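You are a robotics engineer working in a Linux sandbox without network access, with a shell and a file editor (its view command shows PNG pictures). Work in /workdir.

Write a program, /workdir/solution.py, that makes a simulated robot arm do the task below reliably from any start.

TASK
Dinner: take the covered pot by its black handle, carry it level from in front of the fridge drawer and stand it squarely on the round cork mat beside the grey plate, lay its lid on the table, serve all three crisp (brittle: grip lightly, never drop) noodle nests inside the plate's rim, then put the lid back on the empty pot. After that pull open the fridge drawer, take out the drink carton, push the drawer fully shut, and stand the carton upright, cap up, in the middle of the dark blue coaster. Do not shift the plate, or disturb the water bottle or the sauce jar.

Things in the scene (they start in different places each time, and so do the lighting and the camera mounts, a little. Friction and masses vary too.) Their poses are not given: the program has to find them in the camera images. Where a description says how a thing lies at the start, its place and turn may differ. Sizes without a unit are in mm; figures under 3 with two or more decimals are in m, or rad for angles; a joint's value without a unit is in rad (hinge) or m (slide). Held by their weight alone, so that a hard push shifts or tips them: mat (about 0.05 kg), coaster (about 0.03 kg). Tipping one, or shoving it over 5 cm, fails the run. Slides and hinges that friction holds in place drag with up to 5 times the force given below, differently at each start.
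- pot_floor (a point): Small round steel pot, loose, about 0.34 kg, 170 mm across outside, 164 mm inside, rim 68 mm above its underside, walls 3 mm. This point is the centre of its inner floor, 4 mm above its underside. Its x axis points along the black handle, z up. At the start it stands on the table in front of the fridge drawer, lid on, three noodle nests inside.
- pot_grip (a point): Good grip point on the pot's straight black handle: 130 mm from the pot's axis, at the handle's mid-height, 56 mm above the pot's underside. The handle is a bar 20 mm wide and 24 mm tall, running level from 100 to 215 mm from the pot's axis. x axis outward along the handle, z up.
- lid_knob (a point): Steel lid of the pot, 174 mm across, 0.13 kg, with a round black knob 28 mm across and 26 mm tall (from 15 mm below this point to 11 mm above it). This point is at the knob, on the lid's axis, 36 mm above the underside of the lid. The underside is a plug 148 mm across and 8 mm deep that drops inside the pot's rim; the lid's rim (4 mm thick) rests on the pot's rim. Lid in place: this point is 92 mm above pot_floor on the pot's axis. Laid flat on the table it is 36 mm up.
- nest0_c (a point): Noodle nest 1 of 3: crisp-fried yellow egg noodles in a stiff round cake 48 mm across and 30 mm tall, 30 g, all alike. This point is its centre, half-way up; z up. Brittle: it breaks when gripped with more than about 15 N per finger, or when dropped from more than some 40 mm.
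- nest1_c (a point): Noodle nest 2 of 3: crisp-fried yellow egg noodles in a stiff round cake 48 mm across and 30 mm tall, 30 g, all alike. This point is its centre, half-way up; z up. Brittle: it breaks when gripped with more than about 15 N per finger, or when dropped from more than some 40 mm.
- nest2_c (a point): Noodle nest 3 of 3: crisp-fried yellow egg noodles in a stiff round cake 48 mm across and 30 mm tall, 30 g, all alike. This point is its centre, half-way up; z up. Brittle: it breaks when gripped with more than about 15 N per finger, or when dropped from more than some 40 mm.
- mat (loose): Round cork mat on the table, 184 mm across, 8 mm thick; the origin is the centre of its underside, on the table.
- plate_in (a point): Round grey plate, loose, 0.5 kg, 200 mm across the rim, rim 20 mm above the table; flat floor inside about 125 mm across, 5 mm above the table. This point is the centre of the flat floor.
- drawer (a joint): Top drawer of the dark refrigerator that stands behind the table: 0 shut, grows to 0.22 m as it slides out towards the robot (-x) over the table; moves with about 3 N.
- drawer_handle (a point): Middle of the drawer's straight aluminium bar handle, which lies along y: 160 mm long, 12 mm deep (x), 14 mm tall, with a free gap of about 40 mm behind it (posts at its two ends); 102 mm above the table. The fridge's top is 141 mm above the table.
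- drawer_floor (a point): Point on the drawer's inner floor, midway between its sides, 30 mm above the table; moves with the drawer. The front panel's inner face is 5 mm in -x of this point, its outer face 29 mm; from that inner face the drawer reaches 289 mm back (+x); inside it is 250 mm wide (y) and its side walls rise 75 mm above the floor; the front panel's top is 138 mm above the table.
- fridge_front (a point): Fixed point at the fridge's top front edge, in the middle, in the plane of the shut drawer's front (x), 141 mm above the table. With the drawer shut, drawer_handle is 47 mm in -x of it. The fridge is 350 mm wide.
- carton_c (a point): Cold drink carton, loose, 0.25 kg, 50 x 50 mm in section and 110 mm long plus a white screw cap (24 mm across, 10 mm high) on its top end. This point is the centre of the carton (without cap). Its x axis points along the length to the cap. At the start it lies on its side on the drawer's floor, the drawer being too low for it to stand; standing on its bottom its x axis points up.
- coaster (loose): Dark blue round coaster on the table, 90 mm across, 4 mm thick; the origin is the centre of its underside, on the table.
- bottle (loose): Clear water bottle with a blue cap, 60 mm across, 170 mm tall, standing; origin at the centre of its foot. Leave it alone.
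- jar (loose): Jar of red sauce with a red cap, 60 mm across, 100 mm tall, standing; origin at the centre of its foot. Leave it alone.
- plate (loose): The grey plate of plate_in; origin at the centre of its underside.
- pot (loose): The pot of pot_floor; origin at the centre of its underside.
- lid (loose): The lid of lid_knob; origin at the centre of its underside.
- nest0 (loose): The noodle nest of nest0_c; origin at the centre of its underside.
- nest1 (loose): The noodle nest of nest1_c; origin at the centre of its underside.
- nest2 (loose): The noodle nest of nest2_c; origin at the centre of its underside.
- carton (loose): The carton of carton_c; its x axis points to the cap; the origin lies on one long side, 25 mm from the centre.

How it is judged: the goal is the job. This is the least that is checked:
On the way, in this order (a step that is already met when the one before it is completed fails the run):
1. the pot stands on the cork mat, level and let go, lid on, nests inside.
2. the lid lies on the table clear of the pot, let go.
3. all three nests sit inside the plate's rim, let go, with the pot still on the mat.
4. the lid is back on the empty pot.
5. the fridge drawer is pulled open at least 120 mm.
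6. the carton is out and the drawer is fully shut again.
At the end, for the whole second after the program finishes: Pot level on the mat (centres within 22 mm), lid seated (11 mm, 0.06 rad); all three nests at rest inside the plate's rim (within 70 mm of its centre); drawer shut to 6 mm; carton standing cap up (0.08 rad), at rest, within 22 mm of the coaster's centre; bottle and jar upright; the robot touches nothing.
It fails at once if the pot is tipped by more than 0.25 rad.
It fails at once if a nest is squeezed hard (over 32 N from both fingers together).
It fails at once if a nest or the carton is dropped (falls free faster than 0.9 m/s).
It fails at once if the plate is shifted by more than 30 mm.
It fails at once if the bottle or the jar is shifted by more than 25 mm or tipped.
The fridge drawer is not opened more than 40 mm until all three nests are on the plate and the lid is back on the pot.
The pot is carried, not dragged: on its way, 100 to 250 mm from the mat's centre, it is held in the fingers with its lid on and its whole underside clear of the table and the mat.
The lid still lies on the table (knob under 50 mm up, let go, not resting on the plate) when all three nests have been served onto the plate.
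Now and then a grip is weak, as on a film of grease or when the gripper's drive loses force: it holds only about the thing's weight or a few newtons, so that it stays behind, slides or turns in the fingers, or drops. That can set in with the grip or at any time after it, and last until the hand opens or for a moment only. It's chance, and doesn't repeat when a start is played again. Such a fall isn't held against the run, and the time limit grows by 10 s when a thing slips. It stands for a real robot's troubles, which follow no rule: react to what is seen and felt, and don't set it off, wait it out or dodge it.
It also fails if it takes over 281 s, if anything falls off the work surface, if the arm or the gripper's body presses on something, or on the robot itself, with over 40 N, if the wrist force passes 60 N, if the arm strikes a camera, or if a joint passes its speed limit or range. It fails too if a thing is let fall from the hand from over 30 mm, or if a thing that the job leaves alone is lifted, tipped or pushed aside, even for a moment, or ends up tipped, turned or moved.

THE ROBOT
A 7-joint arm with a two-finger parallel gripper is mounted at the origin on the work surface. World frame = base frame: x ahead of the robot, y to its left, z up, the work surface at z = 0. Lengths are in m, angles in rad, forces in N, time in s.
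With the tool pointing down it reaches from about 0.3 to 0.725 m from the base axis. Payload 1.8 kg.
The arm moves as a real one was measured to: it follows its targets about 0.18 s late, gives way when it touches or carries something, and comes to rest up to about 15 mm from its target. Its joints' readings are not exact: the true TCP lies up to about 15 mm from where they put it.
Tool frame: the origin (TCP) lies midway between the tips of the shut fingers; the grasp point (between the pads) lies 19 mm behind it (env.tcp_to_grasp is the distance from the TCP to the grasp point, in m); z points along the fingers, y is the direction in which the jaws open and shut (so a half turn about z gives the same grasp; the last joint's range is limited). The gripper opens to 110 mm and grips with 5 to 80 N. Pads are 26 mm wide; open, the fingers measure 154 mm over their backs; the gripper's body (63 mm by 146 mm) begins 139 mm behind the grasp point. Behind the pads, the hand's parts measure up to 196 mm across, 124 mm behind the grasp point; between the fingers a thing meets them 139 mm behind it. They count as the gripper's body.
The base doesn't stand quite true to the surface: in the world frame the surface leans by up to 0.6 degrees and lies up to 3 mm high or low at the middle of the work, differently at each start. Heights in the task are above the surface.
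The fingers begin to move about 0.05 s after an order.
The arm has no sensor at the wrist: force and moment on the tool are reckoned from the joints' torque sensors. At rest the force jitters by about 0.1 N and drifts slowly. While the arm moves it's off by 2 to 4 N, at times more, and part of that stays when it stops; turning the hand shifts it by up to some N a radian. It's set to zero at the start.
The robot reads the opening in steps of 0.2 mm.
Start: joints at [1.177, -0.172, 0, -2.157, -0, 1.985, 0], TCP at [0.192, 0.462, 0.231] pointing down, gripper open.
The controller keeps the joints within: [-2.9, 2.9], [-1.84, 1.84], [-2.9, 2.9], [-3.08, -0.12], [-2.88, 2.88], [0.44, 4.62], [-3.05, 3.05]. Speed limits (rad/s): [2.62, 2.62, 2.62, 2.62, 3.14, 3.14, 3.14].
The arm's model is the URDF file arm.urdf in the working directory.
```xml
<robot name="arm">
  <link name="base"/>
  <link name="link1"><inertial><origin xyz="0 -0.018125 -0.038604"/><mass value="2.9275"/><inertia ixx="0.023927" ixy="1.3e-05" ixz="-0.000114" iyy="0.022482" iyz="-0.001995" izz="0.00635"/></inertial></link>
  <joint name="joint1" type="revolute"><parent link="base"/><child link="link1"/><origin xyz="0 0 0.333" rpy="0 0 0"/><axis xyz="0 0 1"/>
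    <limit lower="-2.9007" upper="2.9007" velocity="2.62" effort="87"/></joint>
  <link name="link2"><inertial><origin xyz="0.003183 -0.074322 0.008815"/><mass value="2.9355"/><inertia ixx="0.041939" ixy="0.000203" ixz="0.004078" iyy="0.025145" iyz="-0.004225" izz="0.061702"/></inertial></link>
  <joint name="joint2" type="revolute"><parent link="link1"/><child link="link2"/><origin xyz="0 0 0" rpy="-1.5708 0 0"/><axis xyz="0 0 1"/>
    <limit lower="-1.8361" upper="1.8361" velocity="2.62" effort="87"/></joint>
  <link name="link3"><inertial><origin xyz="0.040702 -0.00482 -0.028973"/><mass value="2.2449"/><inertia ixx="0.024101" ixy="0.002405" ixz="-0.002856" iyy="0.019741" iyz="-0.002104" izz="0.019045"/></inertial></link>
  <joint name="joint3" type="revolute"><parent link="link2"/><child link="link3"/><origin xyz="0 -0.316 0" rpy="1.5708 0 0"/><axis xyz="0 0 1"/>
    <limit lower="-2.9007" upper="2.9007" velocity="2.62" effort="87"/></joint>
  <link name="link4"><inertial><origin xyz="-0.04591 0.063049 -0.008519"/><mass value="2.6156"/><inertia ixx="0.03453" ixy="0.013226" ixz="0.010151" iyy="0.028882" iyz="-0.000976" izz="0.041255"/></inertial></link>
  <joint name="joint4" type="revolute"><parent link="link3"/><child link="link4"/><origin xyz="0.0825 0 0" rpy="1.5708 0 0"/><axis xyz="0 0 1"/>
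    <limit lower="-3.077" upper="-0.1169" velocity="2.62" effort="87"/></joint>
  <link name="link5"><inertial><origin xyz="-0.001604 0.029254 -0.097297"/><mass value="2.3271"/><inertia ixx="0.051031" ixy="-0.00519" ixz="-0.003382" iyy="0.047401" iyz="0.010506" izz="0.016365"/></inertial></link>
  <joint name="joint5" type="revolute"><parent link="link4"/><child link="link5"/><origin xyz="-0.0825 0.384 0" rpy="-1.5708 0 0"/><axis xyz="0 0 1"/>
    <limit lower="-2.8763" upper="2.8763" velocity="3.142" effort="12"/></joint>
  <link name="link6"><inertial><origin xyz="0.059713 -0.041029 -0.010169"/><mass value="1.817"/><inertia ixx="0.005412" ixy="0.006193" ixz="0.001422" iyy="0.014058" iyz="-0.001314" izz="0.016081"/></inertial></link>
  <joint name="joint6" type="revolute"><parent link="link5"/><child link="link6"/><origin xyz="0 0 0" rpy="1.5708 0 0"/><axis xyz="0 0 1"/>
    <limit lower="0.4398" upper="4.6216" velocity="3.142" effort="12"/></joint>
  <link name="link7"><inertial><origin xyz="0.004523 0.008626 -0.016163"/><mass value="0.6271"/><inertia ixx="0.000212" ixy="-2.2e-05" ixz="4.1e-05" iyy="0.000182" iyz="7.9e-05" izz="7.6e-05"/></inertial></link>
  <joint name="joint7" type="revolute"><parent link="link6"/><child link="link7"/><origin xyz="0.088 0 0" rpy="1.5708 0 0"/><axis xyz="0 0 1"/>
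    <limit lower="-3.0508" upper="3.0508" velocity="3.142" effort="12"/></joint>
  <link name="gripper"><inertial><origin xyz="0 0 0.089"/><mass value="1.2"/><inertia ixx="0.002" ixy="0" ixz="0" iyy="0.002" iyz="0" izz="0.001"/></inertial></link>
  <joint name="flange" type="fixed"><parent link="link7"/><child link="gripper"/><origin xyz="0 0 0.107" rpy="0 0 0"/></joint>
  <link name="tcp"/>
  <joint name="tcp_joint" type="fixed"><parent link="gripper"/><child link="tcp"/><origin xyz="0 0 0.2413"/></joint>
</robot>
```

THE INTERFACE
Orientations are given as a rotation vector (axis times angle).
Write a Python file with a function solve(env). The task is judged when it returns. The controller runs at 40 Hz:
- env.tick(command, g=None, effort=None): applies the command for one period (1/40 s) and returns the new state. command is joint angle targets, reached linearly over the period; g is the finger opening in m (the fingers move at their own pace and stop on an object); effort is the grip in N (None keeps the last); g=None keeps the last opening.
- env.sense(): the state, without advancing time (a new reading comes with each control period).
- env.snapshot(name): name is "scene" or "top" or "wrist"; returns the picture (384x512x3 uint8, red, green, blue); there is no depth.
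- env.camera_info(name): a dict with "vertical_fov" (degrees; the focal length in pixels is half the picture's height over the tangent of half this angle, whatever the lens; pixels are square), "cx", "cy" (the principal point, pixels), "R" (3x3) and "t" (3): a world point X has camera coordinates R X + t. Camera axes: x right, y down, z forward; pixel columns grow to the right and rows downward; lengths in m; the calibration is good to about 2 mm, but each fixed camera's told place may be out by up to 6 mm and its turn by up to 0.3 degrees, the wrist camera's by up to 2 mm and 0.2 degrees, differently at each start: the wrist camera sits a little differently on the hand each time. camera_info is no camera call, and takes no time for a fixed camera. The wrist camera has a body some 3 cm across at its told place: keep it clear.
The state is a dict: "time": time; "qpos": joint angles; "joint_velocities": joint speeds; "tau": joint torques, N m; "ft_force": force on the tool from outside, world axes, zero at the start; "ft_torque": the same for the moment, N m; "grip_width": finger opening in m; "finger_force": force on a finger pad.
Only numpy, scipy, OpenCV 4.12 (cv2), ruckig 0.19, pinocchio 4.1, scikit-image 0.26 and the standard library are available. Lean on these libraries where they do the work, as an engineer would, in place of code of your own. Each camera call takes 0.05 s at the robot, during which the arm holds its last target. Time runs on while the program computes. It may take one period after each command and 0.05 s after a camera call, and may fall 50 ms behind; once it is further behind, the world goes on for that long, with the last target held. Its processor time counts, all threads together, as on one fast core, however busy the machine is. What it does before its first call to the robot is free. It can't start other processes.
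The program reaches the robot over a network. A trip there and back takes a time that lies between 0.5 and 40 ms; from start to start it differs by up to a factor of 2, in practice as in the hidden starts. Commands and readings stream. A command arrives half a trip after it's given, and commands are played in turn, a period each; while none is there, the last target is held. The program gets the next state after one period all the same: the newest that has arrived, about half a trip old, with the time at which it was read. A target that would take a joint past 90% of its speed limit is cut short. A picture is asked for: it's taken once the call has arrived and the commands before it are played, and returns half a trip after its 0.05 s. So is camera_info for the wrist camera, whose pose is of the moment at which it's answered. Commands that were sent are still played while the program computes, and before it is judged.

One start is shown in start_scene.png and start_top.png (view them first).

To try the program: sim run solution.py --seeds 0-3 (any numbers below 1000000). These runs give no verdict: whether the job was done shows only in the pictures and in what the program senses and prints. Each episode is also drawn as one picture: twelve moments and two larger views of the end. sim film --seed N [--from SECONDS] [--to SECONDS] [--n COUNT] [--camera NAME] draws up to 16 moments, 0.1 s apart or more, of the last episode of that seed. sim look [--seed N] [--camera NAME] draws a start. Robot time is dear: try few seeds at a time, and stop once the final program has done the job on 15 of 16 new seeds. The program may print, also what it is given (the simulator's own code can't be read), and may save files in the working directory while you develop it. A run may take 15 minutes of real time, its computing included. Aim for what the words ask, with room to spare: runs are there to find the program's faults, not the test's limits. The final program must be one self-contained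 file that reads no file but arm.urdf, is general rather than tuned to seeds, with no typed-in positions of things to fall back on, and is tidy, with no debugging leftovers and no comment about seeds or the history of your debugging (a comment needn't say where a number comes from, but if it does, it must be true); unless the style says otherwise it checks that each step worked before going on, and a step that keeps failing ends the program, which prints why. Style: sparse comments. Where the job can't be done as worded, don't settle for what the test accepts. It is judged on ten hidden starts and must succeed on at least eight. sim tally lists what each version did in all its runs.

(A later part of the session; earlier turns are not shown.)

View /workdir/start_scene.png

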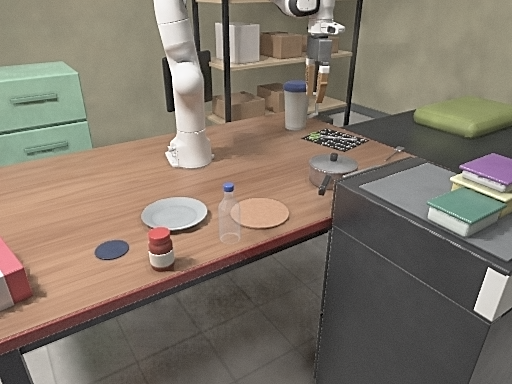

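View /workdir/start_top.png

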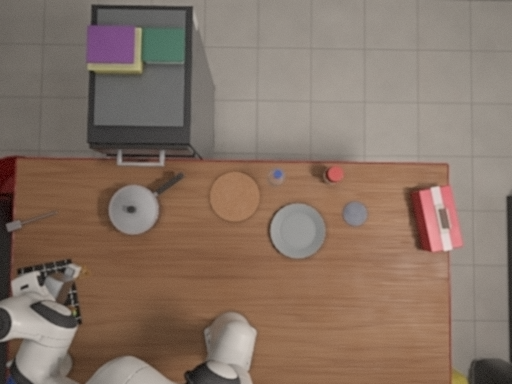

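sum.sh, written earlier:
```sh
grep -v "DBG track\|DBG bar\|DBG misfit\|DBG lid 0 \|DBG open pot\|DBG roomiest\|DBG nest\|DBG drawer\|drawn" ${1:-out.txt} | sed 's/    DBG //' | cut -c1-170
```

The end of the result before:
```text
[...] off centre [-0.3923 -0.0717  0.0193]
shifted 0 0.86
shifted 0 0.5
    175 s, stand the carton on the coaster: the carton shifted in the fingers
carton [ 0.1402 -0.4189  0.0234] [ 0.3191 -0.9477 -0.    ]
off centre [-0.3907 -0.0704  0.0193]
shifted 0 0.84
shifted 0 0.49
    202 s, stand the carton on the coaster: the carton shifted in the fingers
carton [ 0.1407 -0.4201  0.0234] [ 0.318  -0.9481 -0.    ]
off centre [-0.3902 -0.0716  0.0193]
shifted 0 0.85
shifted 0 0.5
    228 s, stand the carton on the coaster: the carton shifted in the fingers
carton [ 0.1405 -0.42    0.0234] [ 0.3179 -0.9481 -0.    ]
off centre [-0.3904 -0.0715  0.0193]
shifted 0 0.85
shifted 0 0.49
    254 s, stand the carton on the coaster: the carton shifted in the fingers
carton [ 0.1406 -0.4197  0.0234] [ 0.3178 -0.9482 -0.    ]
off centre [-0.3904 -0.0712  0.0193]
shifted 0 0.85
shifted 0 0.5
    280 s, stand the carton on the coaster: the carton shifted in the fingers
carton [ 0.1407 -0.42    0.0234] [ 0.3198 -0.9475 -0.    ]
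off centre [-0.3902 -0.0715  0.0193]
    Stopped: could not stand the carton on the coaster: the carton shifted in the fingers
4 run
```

```bash
cd /workdir; cat > dev/t12.py <<'E'
exec(open('dev/lib.py').read())
ims=[]
for n in ('97d3fc','daa4d0','d9166e'):
  L,V=load(n); k=0
  for i,v in enumerate(V):
    if v.d['who'][0]=='carton_mask' and k<5:
        k+=1; im=v.image[...,::-1].copy()
        cs,_=cv2.findContours(teal(v,.05).astype(np.uint8),cv2.RETR_LIST,cv2.CHAIN_APPROX_NONE); cv2.drawContours(im,cs,-1,(0,0,255),1); ims.append(im[:,70:440])
mont(ims,5)
E
python3 dev/t12.py
```

View /workdir/m0.png

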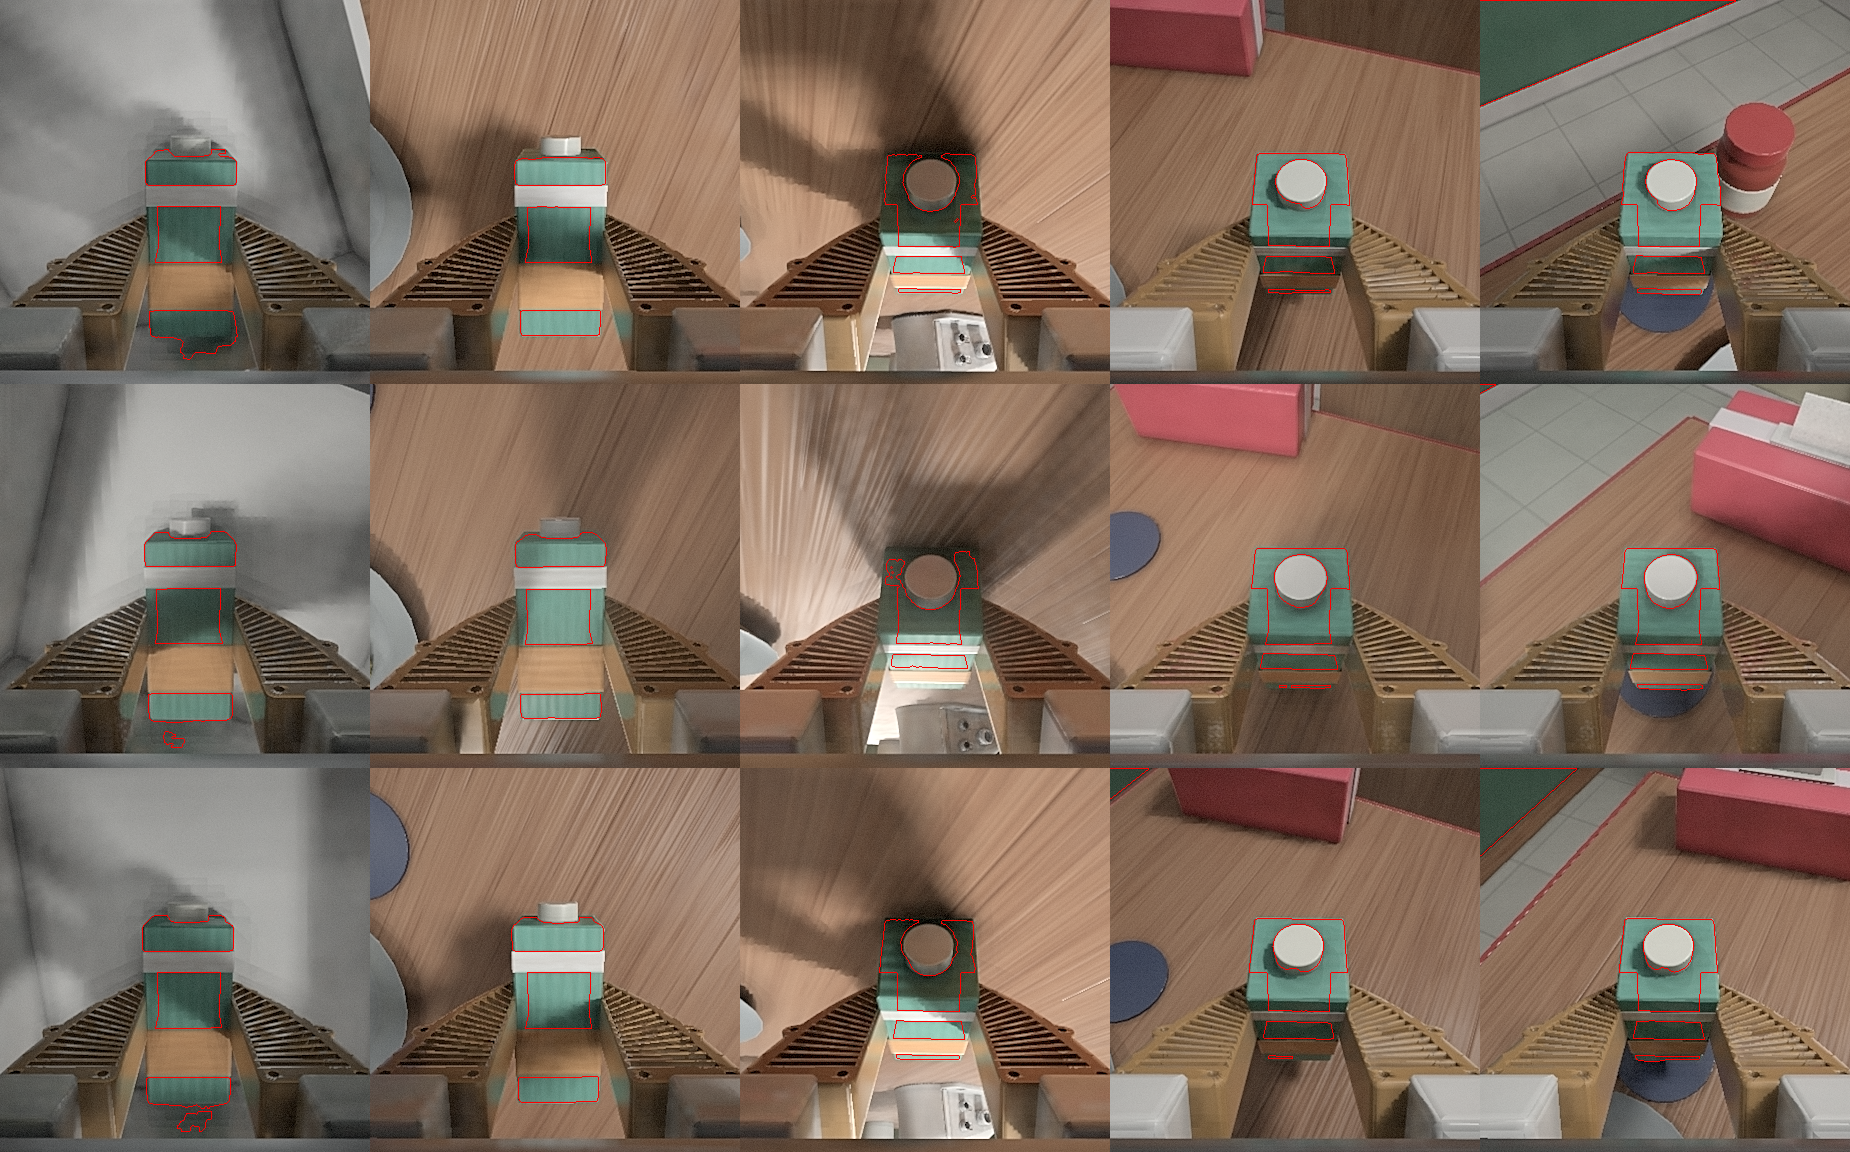

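```bash
cd /workdir; PYTHONPATH=dev python3 - <<'E'
from ed import Ed
e=Ed('c_job')
e.rep("        self.first_seen = self.carton_mask()\n","""        view = self.look()
        corners = view.project(centre + CARTON_CORNERS @ R.T).astype(int)
        middle = corners[:, 0].sum() // len(corners)
        top, bottom = np.clip([corners[:, 1].min() + 3, corners[:, 1].max() - 3], 30, len(view.image) - 40)
        self.pattern = carton_pattern(view)[top:bottom, middle - 30:middle + 30], top, middle - 30
""")
e.cut("    def carton_mask(","    def lay_carton(",'''    def carton_shifted(self):
        """Whether the carton has slid or turned between the pads since it was gripped."""
        pattern, top, left = self.pattern
        strip = carton_pattern(self.look())[:, left:left + pattern.shape[1]]
        self.check_carton(False)
        match = cv2.matchTemplate(strip, pattern, cv2.TM_CCOEFF_NORMED)[:, 0]
        print("DBG shifted", match.argmax() - top, round(match.max(), 2))
        return abs(match.argmax() - top) > 8 or match.max() < 0.5

''')
e.rep("self.first_seen","self.pattern")
e.save()
e=Ed('b_vision')
e.cut("def teal(view, least):","def carton_outline",'''def carton_pattern(view):
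    return np.clip(view.colour[..., 1], 0, 0.06)


''')
e.rep('''    count, labels, stats, middles = cv2.connectedComponentsWithStats(teal(view, 0.065).astype(np.uint8))
''','''    warm, green, _ = cv2.split(view.colour)
    teal = (green - 0.6 * np.maximum(warm, 0) > 0.065) & (warm < 0.08) & (view.clear > 0)
    teal = cv2.morphologyEx(teal.astype(np.uint8), cv2.MORPH_OPEN, np.ones((3, 3)))
    count, labels, stats, middles = cv2.connectedComponentsWithStats(teal)
''')
e.save()
E
cat > dev/t13.py <<'E'
exec(open('dev/lib.py').read())
for n in ('97d3fc','daa4d0','d9166e','58d35b','31d52d','f86855','cb1980','393c7d'):
  L,V=load(n); o=[]
  for i,v in enumerate(V):
    if v.d['who'][0] in('carton_mask','carton_shift'):
        if v.d['who'][1]=='take_carton':
            lean=abs(v.d['hand'][1][2,2])<.9; top,bot=(156,290) if lean else (152,333); p=carton_pattern(v)[top:bot,226:286]
        else:
            m=cv2.matchTemplate(carton_pattern(v)[:,226:286],p,cv2.TM_CCOEFF_NORMED)[:,0]; o.append((int(m.argmax()-top),round(float(m.max()),2)))
  print(n,o)
E
python3 dev/t13.py
cat > dev/x_inj.py <<'E'

import sys as _sys
_step=Arm.step; _done=set(); _st={'drop':0,'weak':None}
def _stack():
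    f=_sys._getframe(2); o={}
    while f: o[f.f_code.co_name]=f.f_locals; f=f.f_back
    return o
def _inj(a,hand=None):
    if a.opening==0 and a.held>0:
        s=_stack(); d=s['run']['self'] if 'run' in s else None; tip=a.tip
        def once(k,c):
            if k in INJ and c and k not in _done: _done.add(k); print('INJECT',k,round(a.state['time'],1),tip.round(3)); return True
        if once('pot','bear_pot' in s and span(tip+.12*unit(a.hand[3]),d.mat)<INJ.get('pot',0)): _st['weak']=5.
        if once('lid','move_lid' in s and 'lid_off' in s and span(tip,d.pot)>INJ.get('lid',0)): _st['drop']=14
        if once('lid2','move_lid' in s and 'lid_off' not in s and span(tip,d.pot)<INJ.get('lid2',0)): _st['drop']=14
        if once('nest','serve_nest' in s and span(tip,d.pot)>INJ.get('nest',0)): _st['drop']=14
        if once('nest2','serve_nest' in s and len(d.served)==2 and span(tip,d.plate)<INJ.get('nest2',0)): _st['drop']=14
        if once('drawer','slide_drawer' in s and tip[0]<d.bar[0]-.06): _st['drop']=20
        if once('carton','lay_carton' in s and tip[1]<INJ.get('carton',0)): _st['drop']=14
        if once('slide','stand_carton' in s and a.hand[4]>INJ.get('slide',0)): _st['drop']=INJ.get('ticks',3)
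    elif a.opening>0: _st['weak']=None
    o,e=a.opening,a.effort
    if _st['drop']>0: _st['drop']-=1; a.opening=a.held+.008
    tick=a.env.tick
    if _st['weak']:
        class W:
            def tick(s,c,g,f): return tick(c,g,_st['weak'])
        env,a.env=a.env,W(); _step(a,hand); a.env=env
    else: _step(a,hand)
    a.opening=o
Arm.step=_inj
E
cat > dev/inj.sh <<'E'
cd /workdir; (cat dev/a_core.py dev/b_vision.py dev/c_job.py; echo "INJ=$2"; cat dev/x_inj.py dev/z_log.py) | sed 's/name.append(hashlib/name.append("x"+hashlib/' > dev/exp.py; sim run dev/exp.py --seeds $1 > out.txt; sh dev/sum.sh
E
sh dev/inj.sh 11 "dict(pot=.15,lid=.07,nest=.12,drawer=1,carton=.12,slide=.6)"
```

```text
97d3fc [(0, 0.99), (0, 0.93), (0, 0.95), (0, 0.93), (0, 0.95), (0, 0.93), (0, 0.95), (0, 0.93), (0, 0.95), (0, 0.93), (0, 0.95)]
daa4d0 [(1, 0.99), (0, 0.93), (0, 0.93)]
d9166e [(0, 1.0), (0, 0.92), (0, 0.93)]
58d35b [(0, 1.0), (0, 0.94), (0, 0.95)]
31d52d [(0, 1.0), (0, 0.95), (0, 0.95)]
f86855 [(0, 1.0), (0, 0.94)]
cb1980 [(0, 1.0), (0, 0.94), (0, 0.98), (-5, 0.92)]
393c7d [(0, 1.0), (0, 0.95), (0, 1.0), (0, 0.97), (0, 0.95), (0, 0.98), (0, 0.96), (0, 0.99), (0, 0.96), (0, 0.99)]
seed 11: ran (244.82 s, 1.96 s of it while the program computed)
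  peaks (forces smoothed over 0.04 s; joint_speed as a share of its limit): {'wrist_N': 17.95, 'joint_speed': 0.66}
  printed:
    LOG x97d3fc
done find the mat and the drawer 3.1417
pot [ 0.4169  0.3272 -0.0008] -1.7169399063609325 [ 0.4421 -0.0332 -0.002 ]
held [ 0.1208 -0.0001 -0.0387] 0.0
held [ 0.1212  0.0008 -0.0327] 0.039999999999999994
held [ 0.1212  0.0007 -0.0327] 0.039999999999999994
held [ 0.121   0.0013 -0.0327] 0.039999999999999994
    INJECT pot 13.1 [0.35  0.029 0.067]
    17 s, stand the pot on the mat: the pot slipped in the fingers
pot [0.4367 0.1043 0.0045] -2.336657816090204 [ 0.4421 -0.0332 -0.002 ]
held [ 0.1204 -0.     -0.0387] 0.0
held [ 0.1207 -0.0001 -0.0327] 0.039999999999999994
held [ 0.1207 -0.0001 -0.0326] 0.039999999999999994
held [ 0.1209 -0.0003 -0.0324] 0.039999999999999994
held [ 0.1208 -0.0004 -0.032 ] 0.039999999999999994
held [ 0.1209 -0.0004 -0.0324] 0.039999999999999994
set down [ 0.0036 -0.0013 -0.0018]
pot [ 0.4451 -0.0397  0.0082] -2.7432662937571575 [ 0.4418 -0.0361 -0.002 ]
done stand the pot on the mat 34.325
    INJECT lid 38.9 [0.443 0.034 0.115]
    41 s, lay the lid on the table: the lid slipped out
done lay the lid on the table 41.9083
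served [ 0.3578 -0.3536  0.0004] []
    INJECT nest 53.9 [ 0.413 -0.157  0.119]
    56 s, serve the nests: the nest slipped out
served [ 0.357  -0.3542  0.0004] []
set down [ 0.0006 -0.0003  0.001 ]
served [ 0.3571 -0.3519  0.0006] [0.0388]
set down [0.0004 0.0001 0.0008]
served [ 0.3573 -0.354   0.0004] [0.038, 0.0366]
set down [ 0.0004 -0.0006 -0.0003]
served [ 0.3575 -0.3516  0.0009] [0.0308, 0.0384, 0.0367]
done serve the nests 107.425
done see the pot empty 109.5667
seat [ 0.0139  0.2008 -0.0087]
held [-0.0011  0.0014  0.0112] 0.0
set down [ 0.0014 -0.0002 -0.0008]
seat [ 0.0019 -0.0016  0.0599]
done put the lid back 122.175
    INJECT drawer 128.9 [0.532 0.3   0.086]
slid 0.09265929651522342 [ 1.2089 -0.6247 -0.3546  0.1466 -0.0495 -0.0336]
slid 0.21118599953743122 [ 0.6263  0.541   0.4575  0.4355  0.1599 -0.0542]
done open the drawer 140.1333
carton [0.5188 0.2819 0.0542] [ 0.9235 -0.3836 -0.    ]
    INJECT carton 151.8 [0.339 0.12  0.179]
    154 s, take the carton out: the carton slipped out
carton [0.2624 0.0212 0.0252] [ 0.653  -0.7573 -0.    ]
done take the carton out 157.975
slid 0.0010855838137872054 [-0.1496 -0.7636  0.8896  0.1294  0.2266 -0.0497]
done shut the drawer 170.8917
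carton [0.262  0.021  0.0252] [ 0.6577 -0.7533 -0.    ]
off centre [-0.2691  0.3695  0.0205]
shifted 0 0.99
set down [0.0008 0.0001 0.0011]
carton [ 0.1397 -0.4353  0.0268] [ 0.3105 -0.9506 -0.    ]
off centre [-0.3914 -0.0867  0.0222]
    INJECT slide 199.0 [ 0.155 -0.482  0.085]
shifted 41 0.38
    209 s, stand the carton on the coaster: the carton shifted in the fingers
carton [ 0.1945 -0.401   0.0266] [ 0.6884 -0.7254 -0.    ]
off centre [-0.3367 -0.0525  0.022 ]
shifted 0 1.0
set down [ 0.     -0.0006 -0.0008]
carton [ 0.1387 -0.4377  0.026 ] [ 0.3098 -0.9508 -0.    ]
off centre [-0.3924 -0.0891  0.0214]
shifted 0 0.92
shifted 0 0.95
set down [ 0.0019 -0.0013  0.0028]
carton [ 0.531  -0.3544  0.0636] [ 0. -0.  1.]
off centre [-0.0002 -0.0059  0.059 ]
done stand the carton on the coaster 243.3833
1 run
```

```bash
cd /workdir; sh dev/inj.sh 12 "dict(lid=.012,lid2=.135,nest2=.09,slide=.77,ticks=2)" > /dev/null; grep -v "DBG track\|DBG bar\|DBG misfit\|DBG open\|DBG held\|DBG drawer" out.txt | cut -c1-150 | sed 's/    DBG //'; n=$(grep LOG out.txt | awk '{print $2}'); python3 - <<E
import pickle,os
L=pickle.load(open('log/$n.pkl','rb')); idx=[i for i,v in enumerate(L['views']) if v['who'][1] in ('see_lid','all_served','see_carton','carton_shifted') or v['who'][0]=='carton_shifted']
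os.system(f'python3 dev/show.py $n v "{idx}"')
E
```

View /workdir/m0.png

```text
seed 12: ran (64.83 s, 1.87 s of it while the program computed)
  peaks (forces smoothed over 0.04 s; joint_speed as a share of its limit): {'wrist_N': 6.1, 'joint_speed': 0.6}
  printed:
    LOG x525923
done find the mat and the drawer 3.2583
pot [0.4247 0.2871 0.005 ] 2.614618212373177 [ 0.4928 -0.0016  0.0051]
set down [0.0021 0.0001 0.0017]
pot [ 0.4952 -0.0045  0.0147] 2.546613574091885 [ 0.4928 -0.0016  0.0051]
done stand the pot on the mat 20.9917
    INJECT lid 25.2 [0.493 0.008 0.123]
    27 s, lay the lid on the table: the lid slipped out
lid 0 [0.5209 0.0719 0.0898] 0.47 0.04
lid 0 [0.5073 0.0347 0.0062] 0.47 0.07
lid 0 [0.5209 0.0719 0.0898] 0.47 0.04
lid 0.1 [0.5223 0.0724 0.093 ] 0.42 0.44
lid -0.1 [0.5231 0.073  0.0918] 0.52 -0.01
lid -0.2 [0.5247 0.0809 0.0878] 0.62 0.21
lid -0.3 [0.4831 0.1135 0.0755] 0.56 0.33
lid -0.45 [0.5132 0.1164 0.1084] 0.48 0.59
lid 0.1 [0.4769 0.0812 0.0172] 0.48 0.43
lid 0.25 [0.4889 0.0275 0.0445] 0.49 0.06
lid 0.4 [0.4915 0.024  0.0677] 0.52 -0.06
lid 0.5 [0.4913 0.0282 0.0654] 0.53 0.01
lid 0.6 [0.492  0.0302 0.0739] 0.48 -0.07
lid 0.75 [0.5217 0.0335 0.1115] 0.38 -0.2
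lid 0.9 [0.4699 0.0844 0.0405] 0.56 -0.17
    36 s, lay the lid on the table: the knob is not between the fingers
lid 0 [0.5312 0.1267 0.0695] 0.59 -0.43
lid 0 [0.4362 0.1375 0.0007] 0.5 -0.37
lid 0 [0.5316 0.1274 0.0681] 0.48 -0.42
lid 0.1 [0.5164 0.0836 0.0949] 0.4 0.38
lid -0.1 [0.4847 0.165  0.0752] 0.46 0.1
lid -0.2 [0.4834 0.1664 0.0703] 0.4 0.05
lid -0.3 [0.4766 0.1626 0.0937] 0.48 -0.01
lid -0.45 [0.4759 0.164  0.0937] 0.48 0.01
lid 0.1 [0.4968 0.0863 0.0295] 0.47 0.44
lid 0.25 [0.4994 0.0879 0.0375] 0.54 0.55
lid 0.4 [0.5064 0.0871 0.0581] 0.46 0.44
lid 0.5 [0.5077 0.0854 0.0624] 0.48 0.42
lid 0.6 [0.5073 0.0855 0.0664] 0.47 -0.15
lid 0.75 [0.515  0.0853 0.0984] 0.38 -0.29
lid 0.9 [0.5177 0.0988 0.1075] 0.46 -0.29
    45 s, lay the lid on the table: the knob is not between the fingers
lid 0 [0.5412 0.1202 0.0421] 0.47 0.01
lid 0 [0.5491 0.0763 0.0164] 0.42 0.46
lid 0 [0.5375 0.1197 0.0658] 0.44 -0.37
lid 0.1 [0.5251 0.0749 0.0981] 0.46 0.38
lid -0.1 [0.5325 0.1223 0.0815] 0.46 -0.41
lid -0.2 [0.4876 0.1151 0.0806] 0.48 0.09
lid -0.3 [0.4875 0.1128 0.0808] 0.52 0.85
lid -0.45 [0.5189 0.1158 0.1069] 0.5 0.51
lid 0.1 [0.5392 0.1175 0.0262] 0.52 -0.3
lid 0.25 [0.5418 0.114  0.0371] 0.49 -0.43
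lid 0.4 [0.5407 0.1131 0.0432] 0.55 -0.55
lid 0.5 [0.5407 0.1116 0.0423] 0.47 -0.55
lid 0.6 [0.5408 0.1059 0.0454] 0.52 -0.54
lid 0.75 [0.5423 0.0522 0.108 ] 0.38 0.46
lid 0.9 [0.5455 0.0524 0.1186] 0.34 0.41
    54 s, lay the lid on the table: the knob is not between the fingers
lid 0 [0.5196 0.0844 0.0929] 0.47 0.3
lid 0 [0.4583 0.1181 0.0114] 0.54 -0.17
lid 0 [0.5318 0.1246 0.0732] 0.42 -0.44
lid 0.1 [0.5178 0.0817 0.0935] 0.38 0.33
lid -0.1 [0.531  0.1246 0.0762] 0.47 -0.24
lid -0.2 [0.4773 0.1624 0.0955] 0.42 -0.05
lid -0.3 [0.4772 0.1612 0.0965] 0.48 -0.01
lid -0.45 [0.477  0.1644 0.0933] 0.48 0.0
lid 0.1 [0.5394 0.1126 0.0206] 0.47 0.39
lid 0.25 [0.5057 0.0847 0.04  ] 0.45 0.38
lid 0.4 [0.5092 0.0877 0.0595] 0.42 0.42
lid 0.5 [0.508  0.0866 0.0669] 0.52 -0.07
lid 0.6 [0.5182 0.0849 0.0842] 0.54 -0.12
lid 0.75 [0.516  0.0846 0.0991] 0.49 -0.33
lid 0.9 [0.5237 0.1    0.0952] 0.5 -0.56
    62 s, lay the lid on the table: the knob is not between the fingers
lid 0 [0.5336 0.0674 0.0986] 0.42 0.07
lid 0 [0.5541 0.0498 0.0018] 0.5 0.26
lid 0 [0.5357 0.0692 0.0796] 0.46 0.16
lid 0.1 [0.5359 0.0728 0.082 ] 0.5 0.4
lid -0.1 [0.5376 0.0664 0.0791] 0.44 0.13
lid -0.2 [0.5369 0.0644 0.0766] 0.46 0.23
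lid -0.3 [0.5262 0.1184 0.092 ] 0.54 0.03
lid -0.45 [0.5243 0.1174 0.1058] 0.49 0.61
lid 0.1 [0.5519 0.0542 0.0156] 0.4 0.22
lid 0.25 [0.5327 0.0313 0.0472] 0.38 0.12
lid 0.4 [0.5376 0.0338 0.0669] 0.43 0.29
lid 0.5 [0.5335 0.0312 0.0818] 0.42 0.19
lid 0.6 [0.534  0.0372 0.0892] 0.38 -0.03
lid 0.75 [0.5297 0.0396 0.1028] 0.52 -0.18
lid 0.9 [0.5345 0.0635 0.088 ] 0.39 0.48
    Stopped: could not lay the lid on the table: the knob is not between the fingers
seed 12 drawn, picture: /workdir/pics/film_19_12.png
1 run
```

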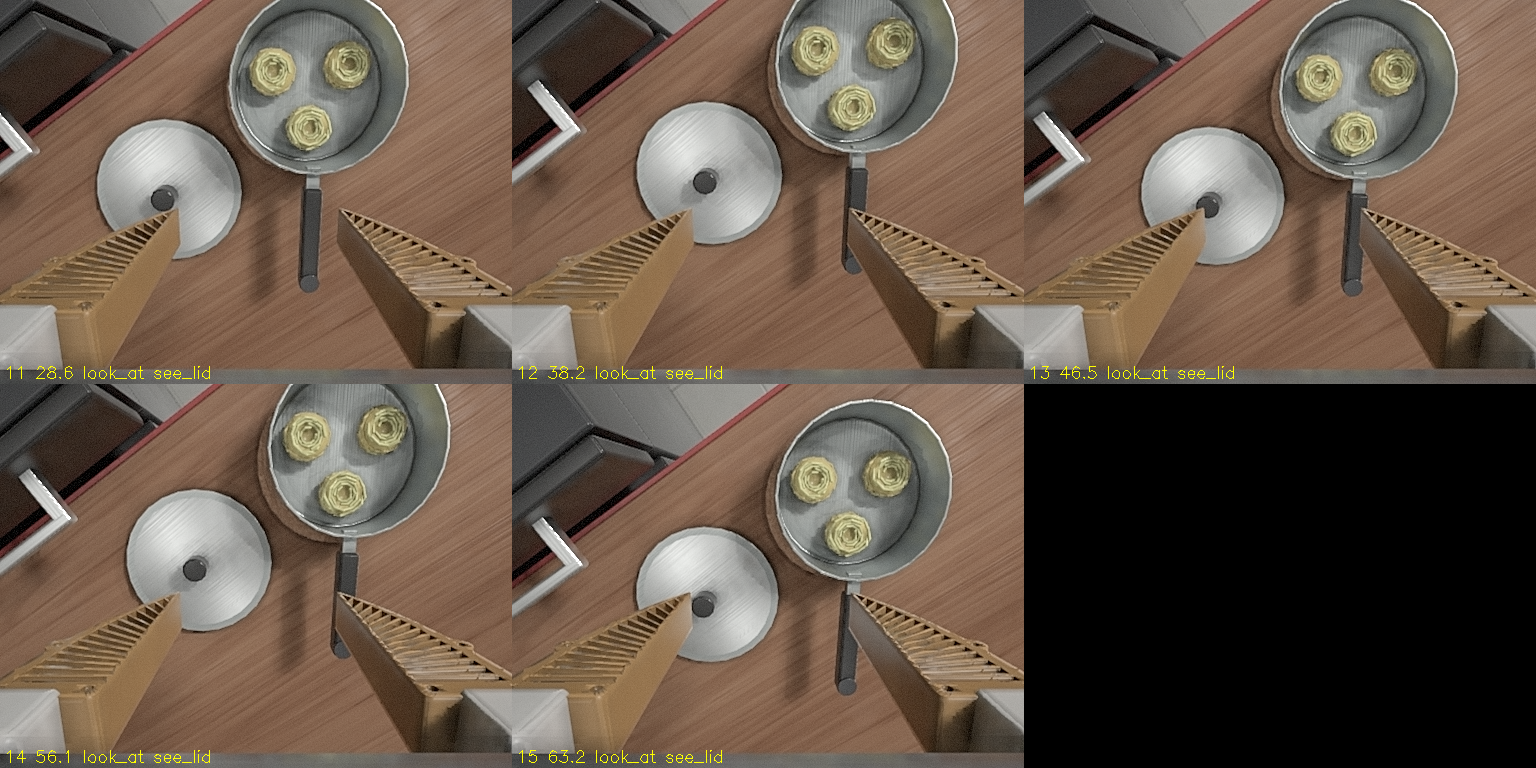

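```bash
cd /workdir; PYTHONPATH=dev python3 - <<'E'
from ed import Ed
e=Ed('b_vision')
e.rep('and the share of the circle that was seen on it."""','and the share of its visible part that has a clear edge."""')
e.rep("    return centre, np.sum(np.abs(fit.fun) < 0.0012) / len(angles)","    return centre, np.mean((np.abs(fit.fun) < 0.001) & (slope.max(1)[seen] > 2.2 * np.median(slope[seen], 1)))")
e.save()
E
cat > dev/t14.py <<'E'
exec(open('dev/lib.py').read())
from collections import defaultdict
R=defaultdict(list); rng=np.random.default_rng(0)
for n in ('97d3fc','daa4d0','d9166e','58d35b','31d52d','f86855','cb1980','393c7d','e0deab','x525923'):
  L,V=load(n)
  for i,v in enumerate(V):
    w=v.d['who']
    if not v.d['hand']: continue
    tip,Rr,_=v.d['hand']; g=tip+.045*Rr[:,0]
    def f(name,g,z,r,reach=.04,**k):
        g=np.r_[g[:2],z]; pl=Plan(v,g,r+reach+.01,.0025); c,s=pl.best(pl.ring(r),span(pl.points,g)<reach); c,q=fit_circle(v,c,r,**k); R[name].append(round(q,2))
        for _ in range(2): R['junk'].append(round(fit_circle(v,g+np.r_[rng.normal(0,.08,2),0],r)[1],2))
    if w[1]=='take_bearings': f('mat',np.array([.47,-.03]),.01,MAT_R,.09)
    if w[1]=='pot_on_mat' and i<30: f('pot',g,tip[2]-.19+.072,LID_R)
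    if w[1]=='all_served': f('plate',g,tip[2]-.19+.02,PLATE_R)
    if w[1] in('waiting_nests','pot_empty'): f('open',g,tip[2]-.185+.068,.084,free_height=False,windows=(.008,.004))
    if w[1]=='carton_on_coaster': f('coaster',g,tip[2]-.196,COASTER_R)
    if w[0]=='held_lid':
        e=np.array([0,0,.011]) if 'move_lid' in w else np.array([.12,0,-.037 if n in('97d3fc','daa4d0','d9166e','58d35b','x525923') else -.06]); near = np.linspace(-0.006, 0.006, 7)
        ofc=fit_circle
        def fit_circle(*a,**k):
            r=ofc(*a,**k); R['held'].append(round(r[1],2)); return r
        so=sys.stdout; sys.stdout=None; track_circle(v, tip + (e + grid(near, near, np.arange(-0.006, 0.028, 0.003))) @ Rr.T, LID_R); sys.stdout=so; fit_circle=ofc
for k,v in R.items(): v=np.sort(v); print(k,len(v),v[:6],np.median(v),v[-12:])
E
python3 dev/t14.py
```

```text
mat 10 [0.78 0.79 0.83 0.84 0.84 0.89] 0.865 [0.78 0.79 0.83 0.84 0.84 0.89 0.89 0.89 0.9  0.93]
junk 236 [0.   0.   0.   0.12 0.12 0.12] 0.22 [0.31 0.31 0.31 0.31 0.31 0.31 0.31 0.31 0.31 0.33 0.33 0.36]
pot 24 [0.41 0.5  0.52 0.58 0.61 0.63] 0.7250000000000001 [0.77 0.83 0.83 0.87 0.88 0.88 0.9  0.92 0.95 0.96 0.99 0.99]
held 98 [0.03 0.03 0.05 0.11 0.12 0.14] 0.56 [0.84 0.85 0.86 0.86 0.86 0.87 0.87 0.89 0.9  0.92 0.92 0.93]
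plate 38 [0.56 0.63 0.64 0.66 0.69 0.69] 0.795 [0.87 0.88 0.88 0.88 0.89 0.91 0.92 0.92 0.94 0.97 1.   1.  ]
open 38 [0.25 0.33 0.42 0.51 0.52 0.54] 0.68 [0.73 0.74 0.74 0.74 0.77 0.77 0.77 0.77 0.78 0.78 0.79 0.81]
coaster 8 [0. 0. 0. 0. 0. 0.] 0.0 [0.   0.   0.   0.   0.   0.   0.   0.01]
```

```bash
cd /workdir; PYTHONPATH=dev python3 - <<'E'
from ed import Ed
e=Ed('b_vision')
e.rep('and the share of its visible part that has a clear edge."""','and the share of its visible part that fits (0.4 by chance)."""')
e.rep("np.mean((np.abs(fit.fun) < 0.001) & (slope.max(1)[seen] > 2.2 * np.median(slope[seen], 1)))","np.mean(np.abs(fit.fun) < window / 3.5)")
e.save()
E
python3 dev/t14.py
```

```text
mat 10 [0.92 0.93 0.93 0.95 0.96 0.97] 0.965 [0.92 0.93 0.93 0.95 0.96 0.97 0.97 0.97 0.98 0.99]
junk 236 [0.   0.   0.   0.27 0.28 0.28] 0.38 [0.46 0.46 0.46 0.46 0.47 0.47 0.47 0.48 0.49 0.5  0.56 0.81]
pot 24 [0.42 0.95 0.96 0.96 0.96 0.97] 0.985 [0.99 0.99 0.99 0.99 0.99 0.99 1.   1.   1.   1.   1.   1.  ]
held 98 [0.73 0.79 0.81 0.82 0.9  0.9 ] 0.98 [1. 1. 1. 1. 1. 1. 1. 1. 1. 1. 1. 1.]
plate 38 [0.98 0.98 0.99 0.99 0.99 0.99] 1.0 [1. 1. 1. 1. 1. 1. 1. 1. 1. 1. 1. 1.]
open 38 [0.33 0.65 0.66 0.67 0.68 0.68] 0.84 [0.87 0.87 0.88 0.88 0.88 0.89 0.9  0.9  0.9  0.91 0.92 0.92]
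coaster 8 [0.84 0.87 0.88 0.88 0.9  0.91] 0.89 [0.84 0.87 0.88 0.88 0.9  0.91 0.93 0.99]
```

```bash
cd /workdir; PYTHONPATH=dev python3 - <<'E'
from ed import Ed
e=Ed('b_vision')
e.rep("if share > 0.3 and abs(centre[2]","if share > 0.65 and abs(centre[2]")
e.rep("if share > 0.3 and score.max()","if share > 0.6 and score.max()")
e.rep("found, best = None, 0.35","found, best = None, 0.65")
e.rep("if best > 0.75:","if best > 0.93:")
e.save()
e=Ed('c_job')
e.rep("if share > 0.3:\n                self.mat","if share > 0.6:\n                self.mat")
e.rep("        if share < 0.45:\n            plan","        if share < 0.55:\n            plan")
e.rep('''        if share < 0.45:
            raise Retry("the pot is not where it should be")
        self.pot = rim - POT_RIM * UP
''','''        if share >= 0.55:
            self.pot = rim - POT_RIM * UP
''')
e.cut("        for height, reach in ((0.19, 0.05)",'        raise Retry("the lid is not','''        for height in (0.19, 0.28, 0.19):
            view = self.look_at(np.r_[self.lid[:2], table], height, self.lid_yaw)
            found = find_lid(view, self.lid, 0.22, way, postures)
            if found:
                close = span(found[0], self.lid) < 0.05 and height < 0.2
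                self.lid, self.lid_tilt = found
                if close:
                    return
''')
e.rep("for height in (0.19, 0.28, 0.19):\n            view = self.look_at(np.r_[self.lid[:2], table], height, self.lid_yaw)","found = True\n        for _ in range(3):\n            height = 0.19 if found else 0.3\n            view = self.look_at(np.r_[self.lid[:2], table], height, self.lid_yaw)")
e.save()
E
cat > dev/showsel.py <<'E'
import pickle,os,sys
n=[l.split()[1] for l in open('out.txt') if 'LOG' in l][int(sys.argv[1])]
L=pickle.load(open(f'log/{n}.pkl','rb')); idx=[i for i,v in enumerate(L['views']) if set(v['who'][:2])&set(sys.argv[2:])]
os.system(f'python3 dev/show.py {n} v "{idx}"')
E
sh dev/inj.sh 12 "dict(lid=.001,lid2=.15,nest2=.1,slide=.77,ticks=2)" > /dev/null; grep -v "DBG track\|DBG bar\|DBG misfit\|DBG open\|DBG held\|DBG drawer" out.txt | cut -c1-150 | sed 's/    DBG //'; python3 dev/showsel.py 0 see_lid all_served see_carton carton_shifted
```

View /workdir/m0.png

```text
seed 12: ran (199.71 s, 1.59 s of it while the program computed)
  peaks (forces smoothed over 0.04 s; joint_speed as a share of its limit): {'wrist_N': 18.16, 'joint_speed': 0.65}
  printed:
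    LOG x525923
done find the mat and the drawer 3.225
pot [0.4247 0.287  0.005 ] 2.614618212373177 [ 0.4927 -0.0016  0.0051]
set down [0.0022 0.0002 0.0017]
pot [ 0.4952 -0.0045  0.0146] 2.546613574091885 [ 0.4927 -0.0016  0.0051]
done stand the pot on the mat 20.9417
    INJECT lid 25.1 [ 0.494 -0.004  0.121]
    27 s, lay the lid on the table: the lid slipped out
lid 0 [0.4957 0.0098 0.0767] 0.93 0.93
set down [ 0.0006 -0.0002  0.0035]
lid 0 [0.458  0.2074 0.0057] 1.0 1.0
done lay the lid on the table 38.725
served [ 0.4017 -0.3647  0.007 ] []
roomiest [ 0.496  -0.0491  0.0282 -1.4972  0.39  ] 0.008512648874239373
nest [ 0.496  -0.0484  0.0186] [-0.0012  0.0018 -0.    ] 0.04675641365364283
roomiest [ 0.4947 -0.0497  0.0277 -1.5972  0.26  ] 0.007306962941303341
roomiest [ 0.3959 -0.4013  0.0211 -1.5372  0.26  ] 0.04620270157199535
set down [ 0.0002 -0.0004  0.0013]
served [ 0.4021 -0.3657  0.0074] [0.0372]
roomiest [ 0.4605  0.0221  0.0277 -0.5558 -0.26  ] 0.009598546037022815
nest [0.4632 0.0205 0.0186] [-0.0003 -0.0012  0.    ] 0.04054787734185692
roomiest [ 0.4602  0.021   0.0277 -0.5558 -0.26  ] 0.009598546037022801
roomiest [ 0.3703 -0.3466  0.0214 -0.7381 -0.26  ] 0.012534375152895787
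set down [0.0001 0.     0.0009]
served [ 0.4017 -0.365   0.0073] [0.0334, 0.0359]
roomiest [0.536  0.0224 0.0282 0.6411 0.39  ] 0.009407182298607486
nest [0.5354 0.022  0.0186] [-0.003   0.0003 -0.    ] 0.045982317220289774
roomiest [0.5351 0.0239 0.0277 0.5411 0.26  ] 0.007424981589715399
roomiest [ 0.4307 -0.3546  0.0213 -2.7376  0.26  ] 0.013768385210372186
    INJECT nest2 88.8 [ 0.469 -0.293  0.207]
    90 s, serve the nests: the nest slipped out
served [ 0.4016 -0.3663  0.0074] [0.0464, 0.0414, 0.0104]
done serve the nests 91.825
done see the pot empty 93.9667
lid 0 [0.4581 0.2068 0.0056] 1.0 1.01
seat [-0.0384  0.2087 -0.0091]
    INJECT lid2 100.7 [0.471 0.146 0.119]
    103 s, put the lid back: the lid slipped out
lid 0 [0.4685 0.0923 0.0163] 0.43 0.47
lid 0 [0.4686 0.0923 0.0165] 0.44 0.47
lid 0 [0.4793 0.0701 0.0819] 0.98 1.07
seat [-0.0172  0.072   0.0673]
set down [ 0.0008 -0.0006 -0.0008]
lid 0 [ 0.4985 -0.0019  0.0745] 0.99 1.04
seat [ 0.002  -0.      0.0599]
done put the lid back 113.1417
slid 0.21468556195428745 [-4.0642 -1.0279  0.7343 -0.1892 -0.2907  0.1695]
done open the drawer 124.3833
carton [0.519  0.3138 0.06  ] [0.9875 0.1575 0.    ]
roomiest [0.519  0.3138 0.046  0.1581 0.    ] 0.042777045487915735
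shifted 0 0.99
set down [ 0.0001 -0.0005 -0.0026]
carton [ 0.1699 -0.4356  0.0295] [ 0.3577 -0.9338 -0.    ]
done take the carton out 141.525
slid -0.0007643772969517793 [-2.7576  0.7107 -0.353  -0.0338 -0.3819  0.0585]
done shut the drawer 155.9
carton [ 0.1701 -0.4355  0.0295] [ 0.3533 -0.9355 -0.    ]
off centre [-0.3456  0.0535  0.0186]
roomiest [ 0.5253 -0.4982  0.0616 -0.7588  0.7854] 0.039153471207591814
    INJECT slide 169.0 [ 0.189 -0.479  0.086]
shifted 13 0.48
    178 s, stand the carton on the coaster: the carton shifted in the fingers
carton [ 0.163  -0.4116  0.0296] [ 0.3595 -0.9331 -0.    ]
off centre [-0.3526  0.0773  0.0186]
roomiest [ 0.5253 -0.4982  0.0616 -0.7588  0.7854] 0.039153471207591814
shifted 0 0.95
shifted 0 0.96
set down [ 0.0017 -0.0017  0.0036]
carton [ 0.5169 -0.4951  0.07  ] [0. 0. 1.]
off centre [ 0.0013 -0.0061  0.059 ]
done stand the carton on the coaster 198.2833
seed 12 drawn, picture: /workdir/pics/film_20_12.png
1 run
```

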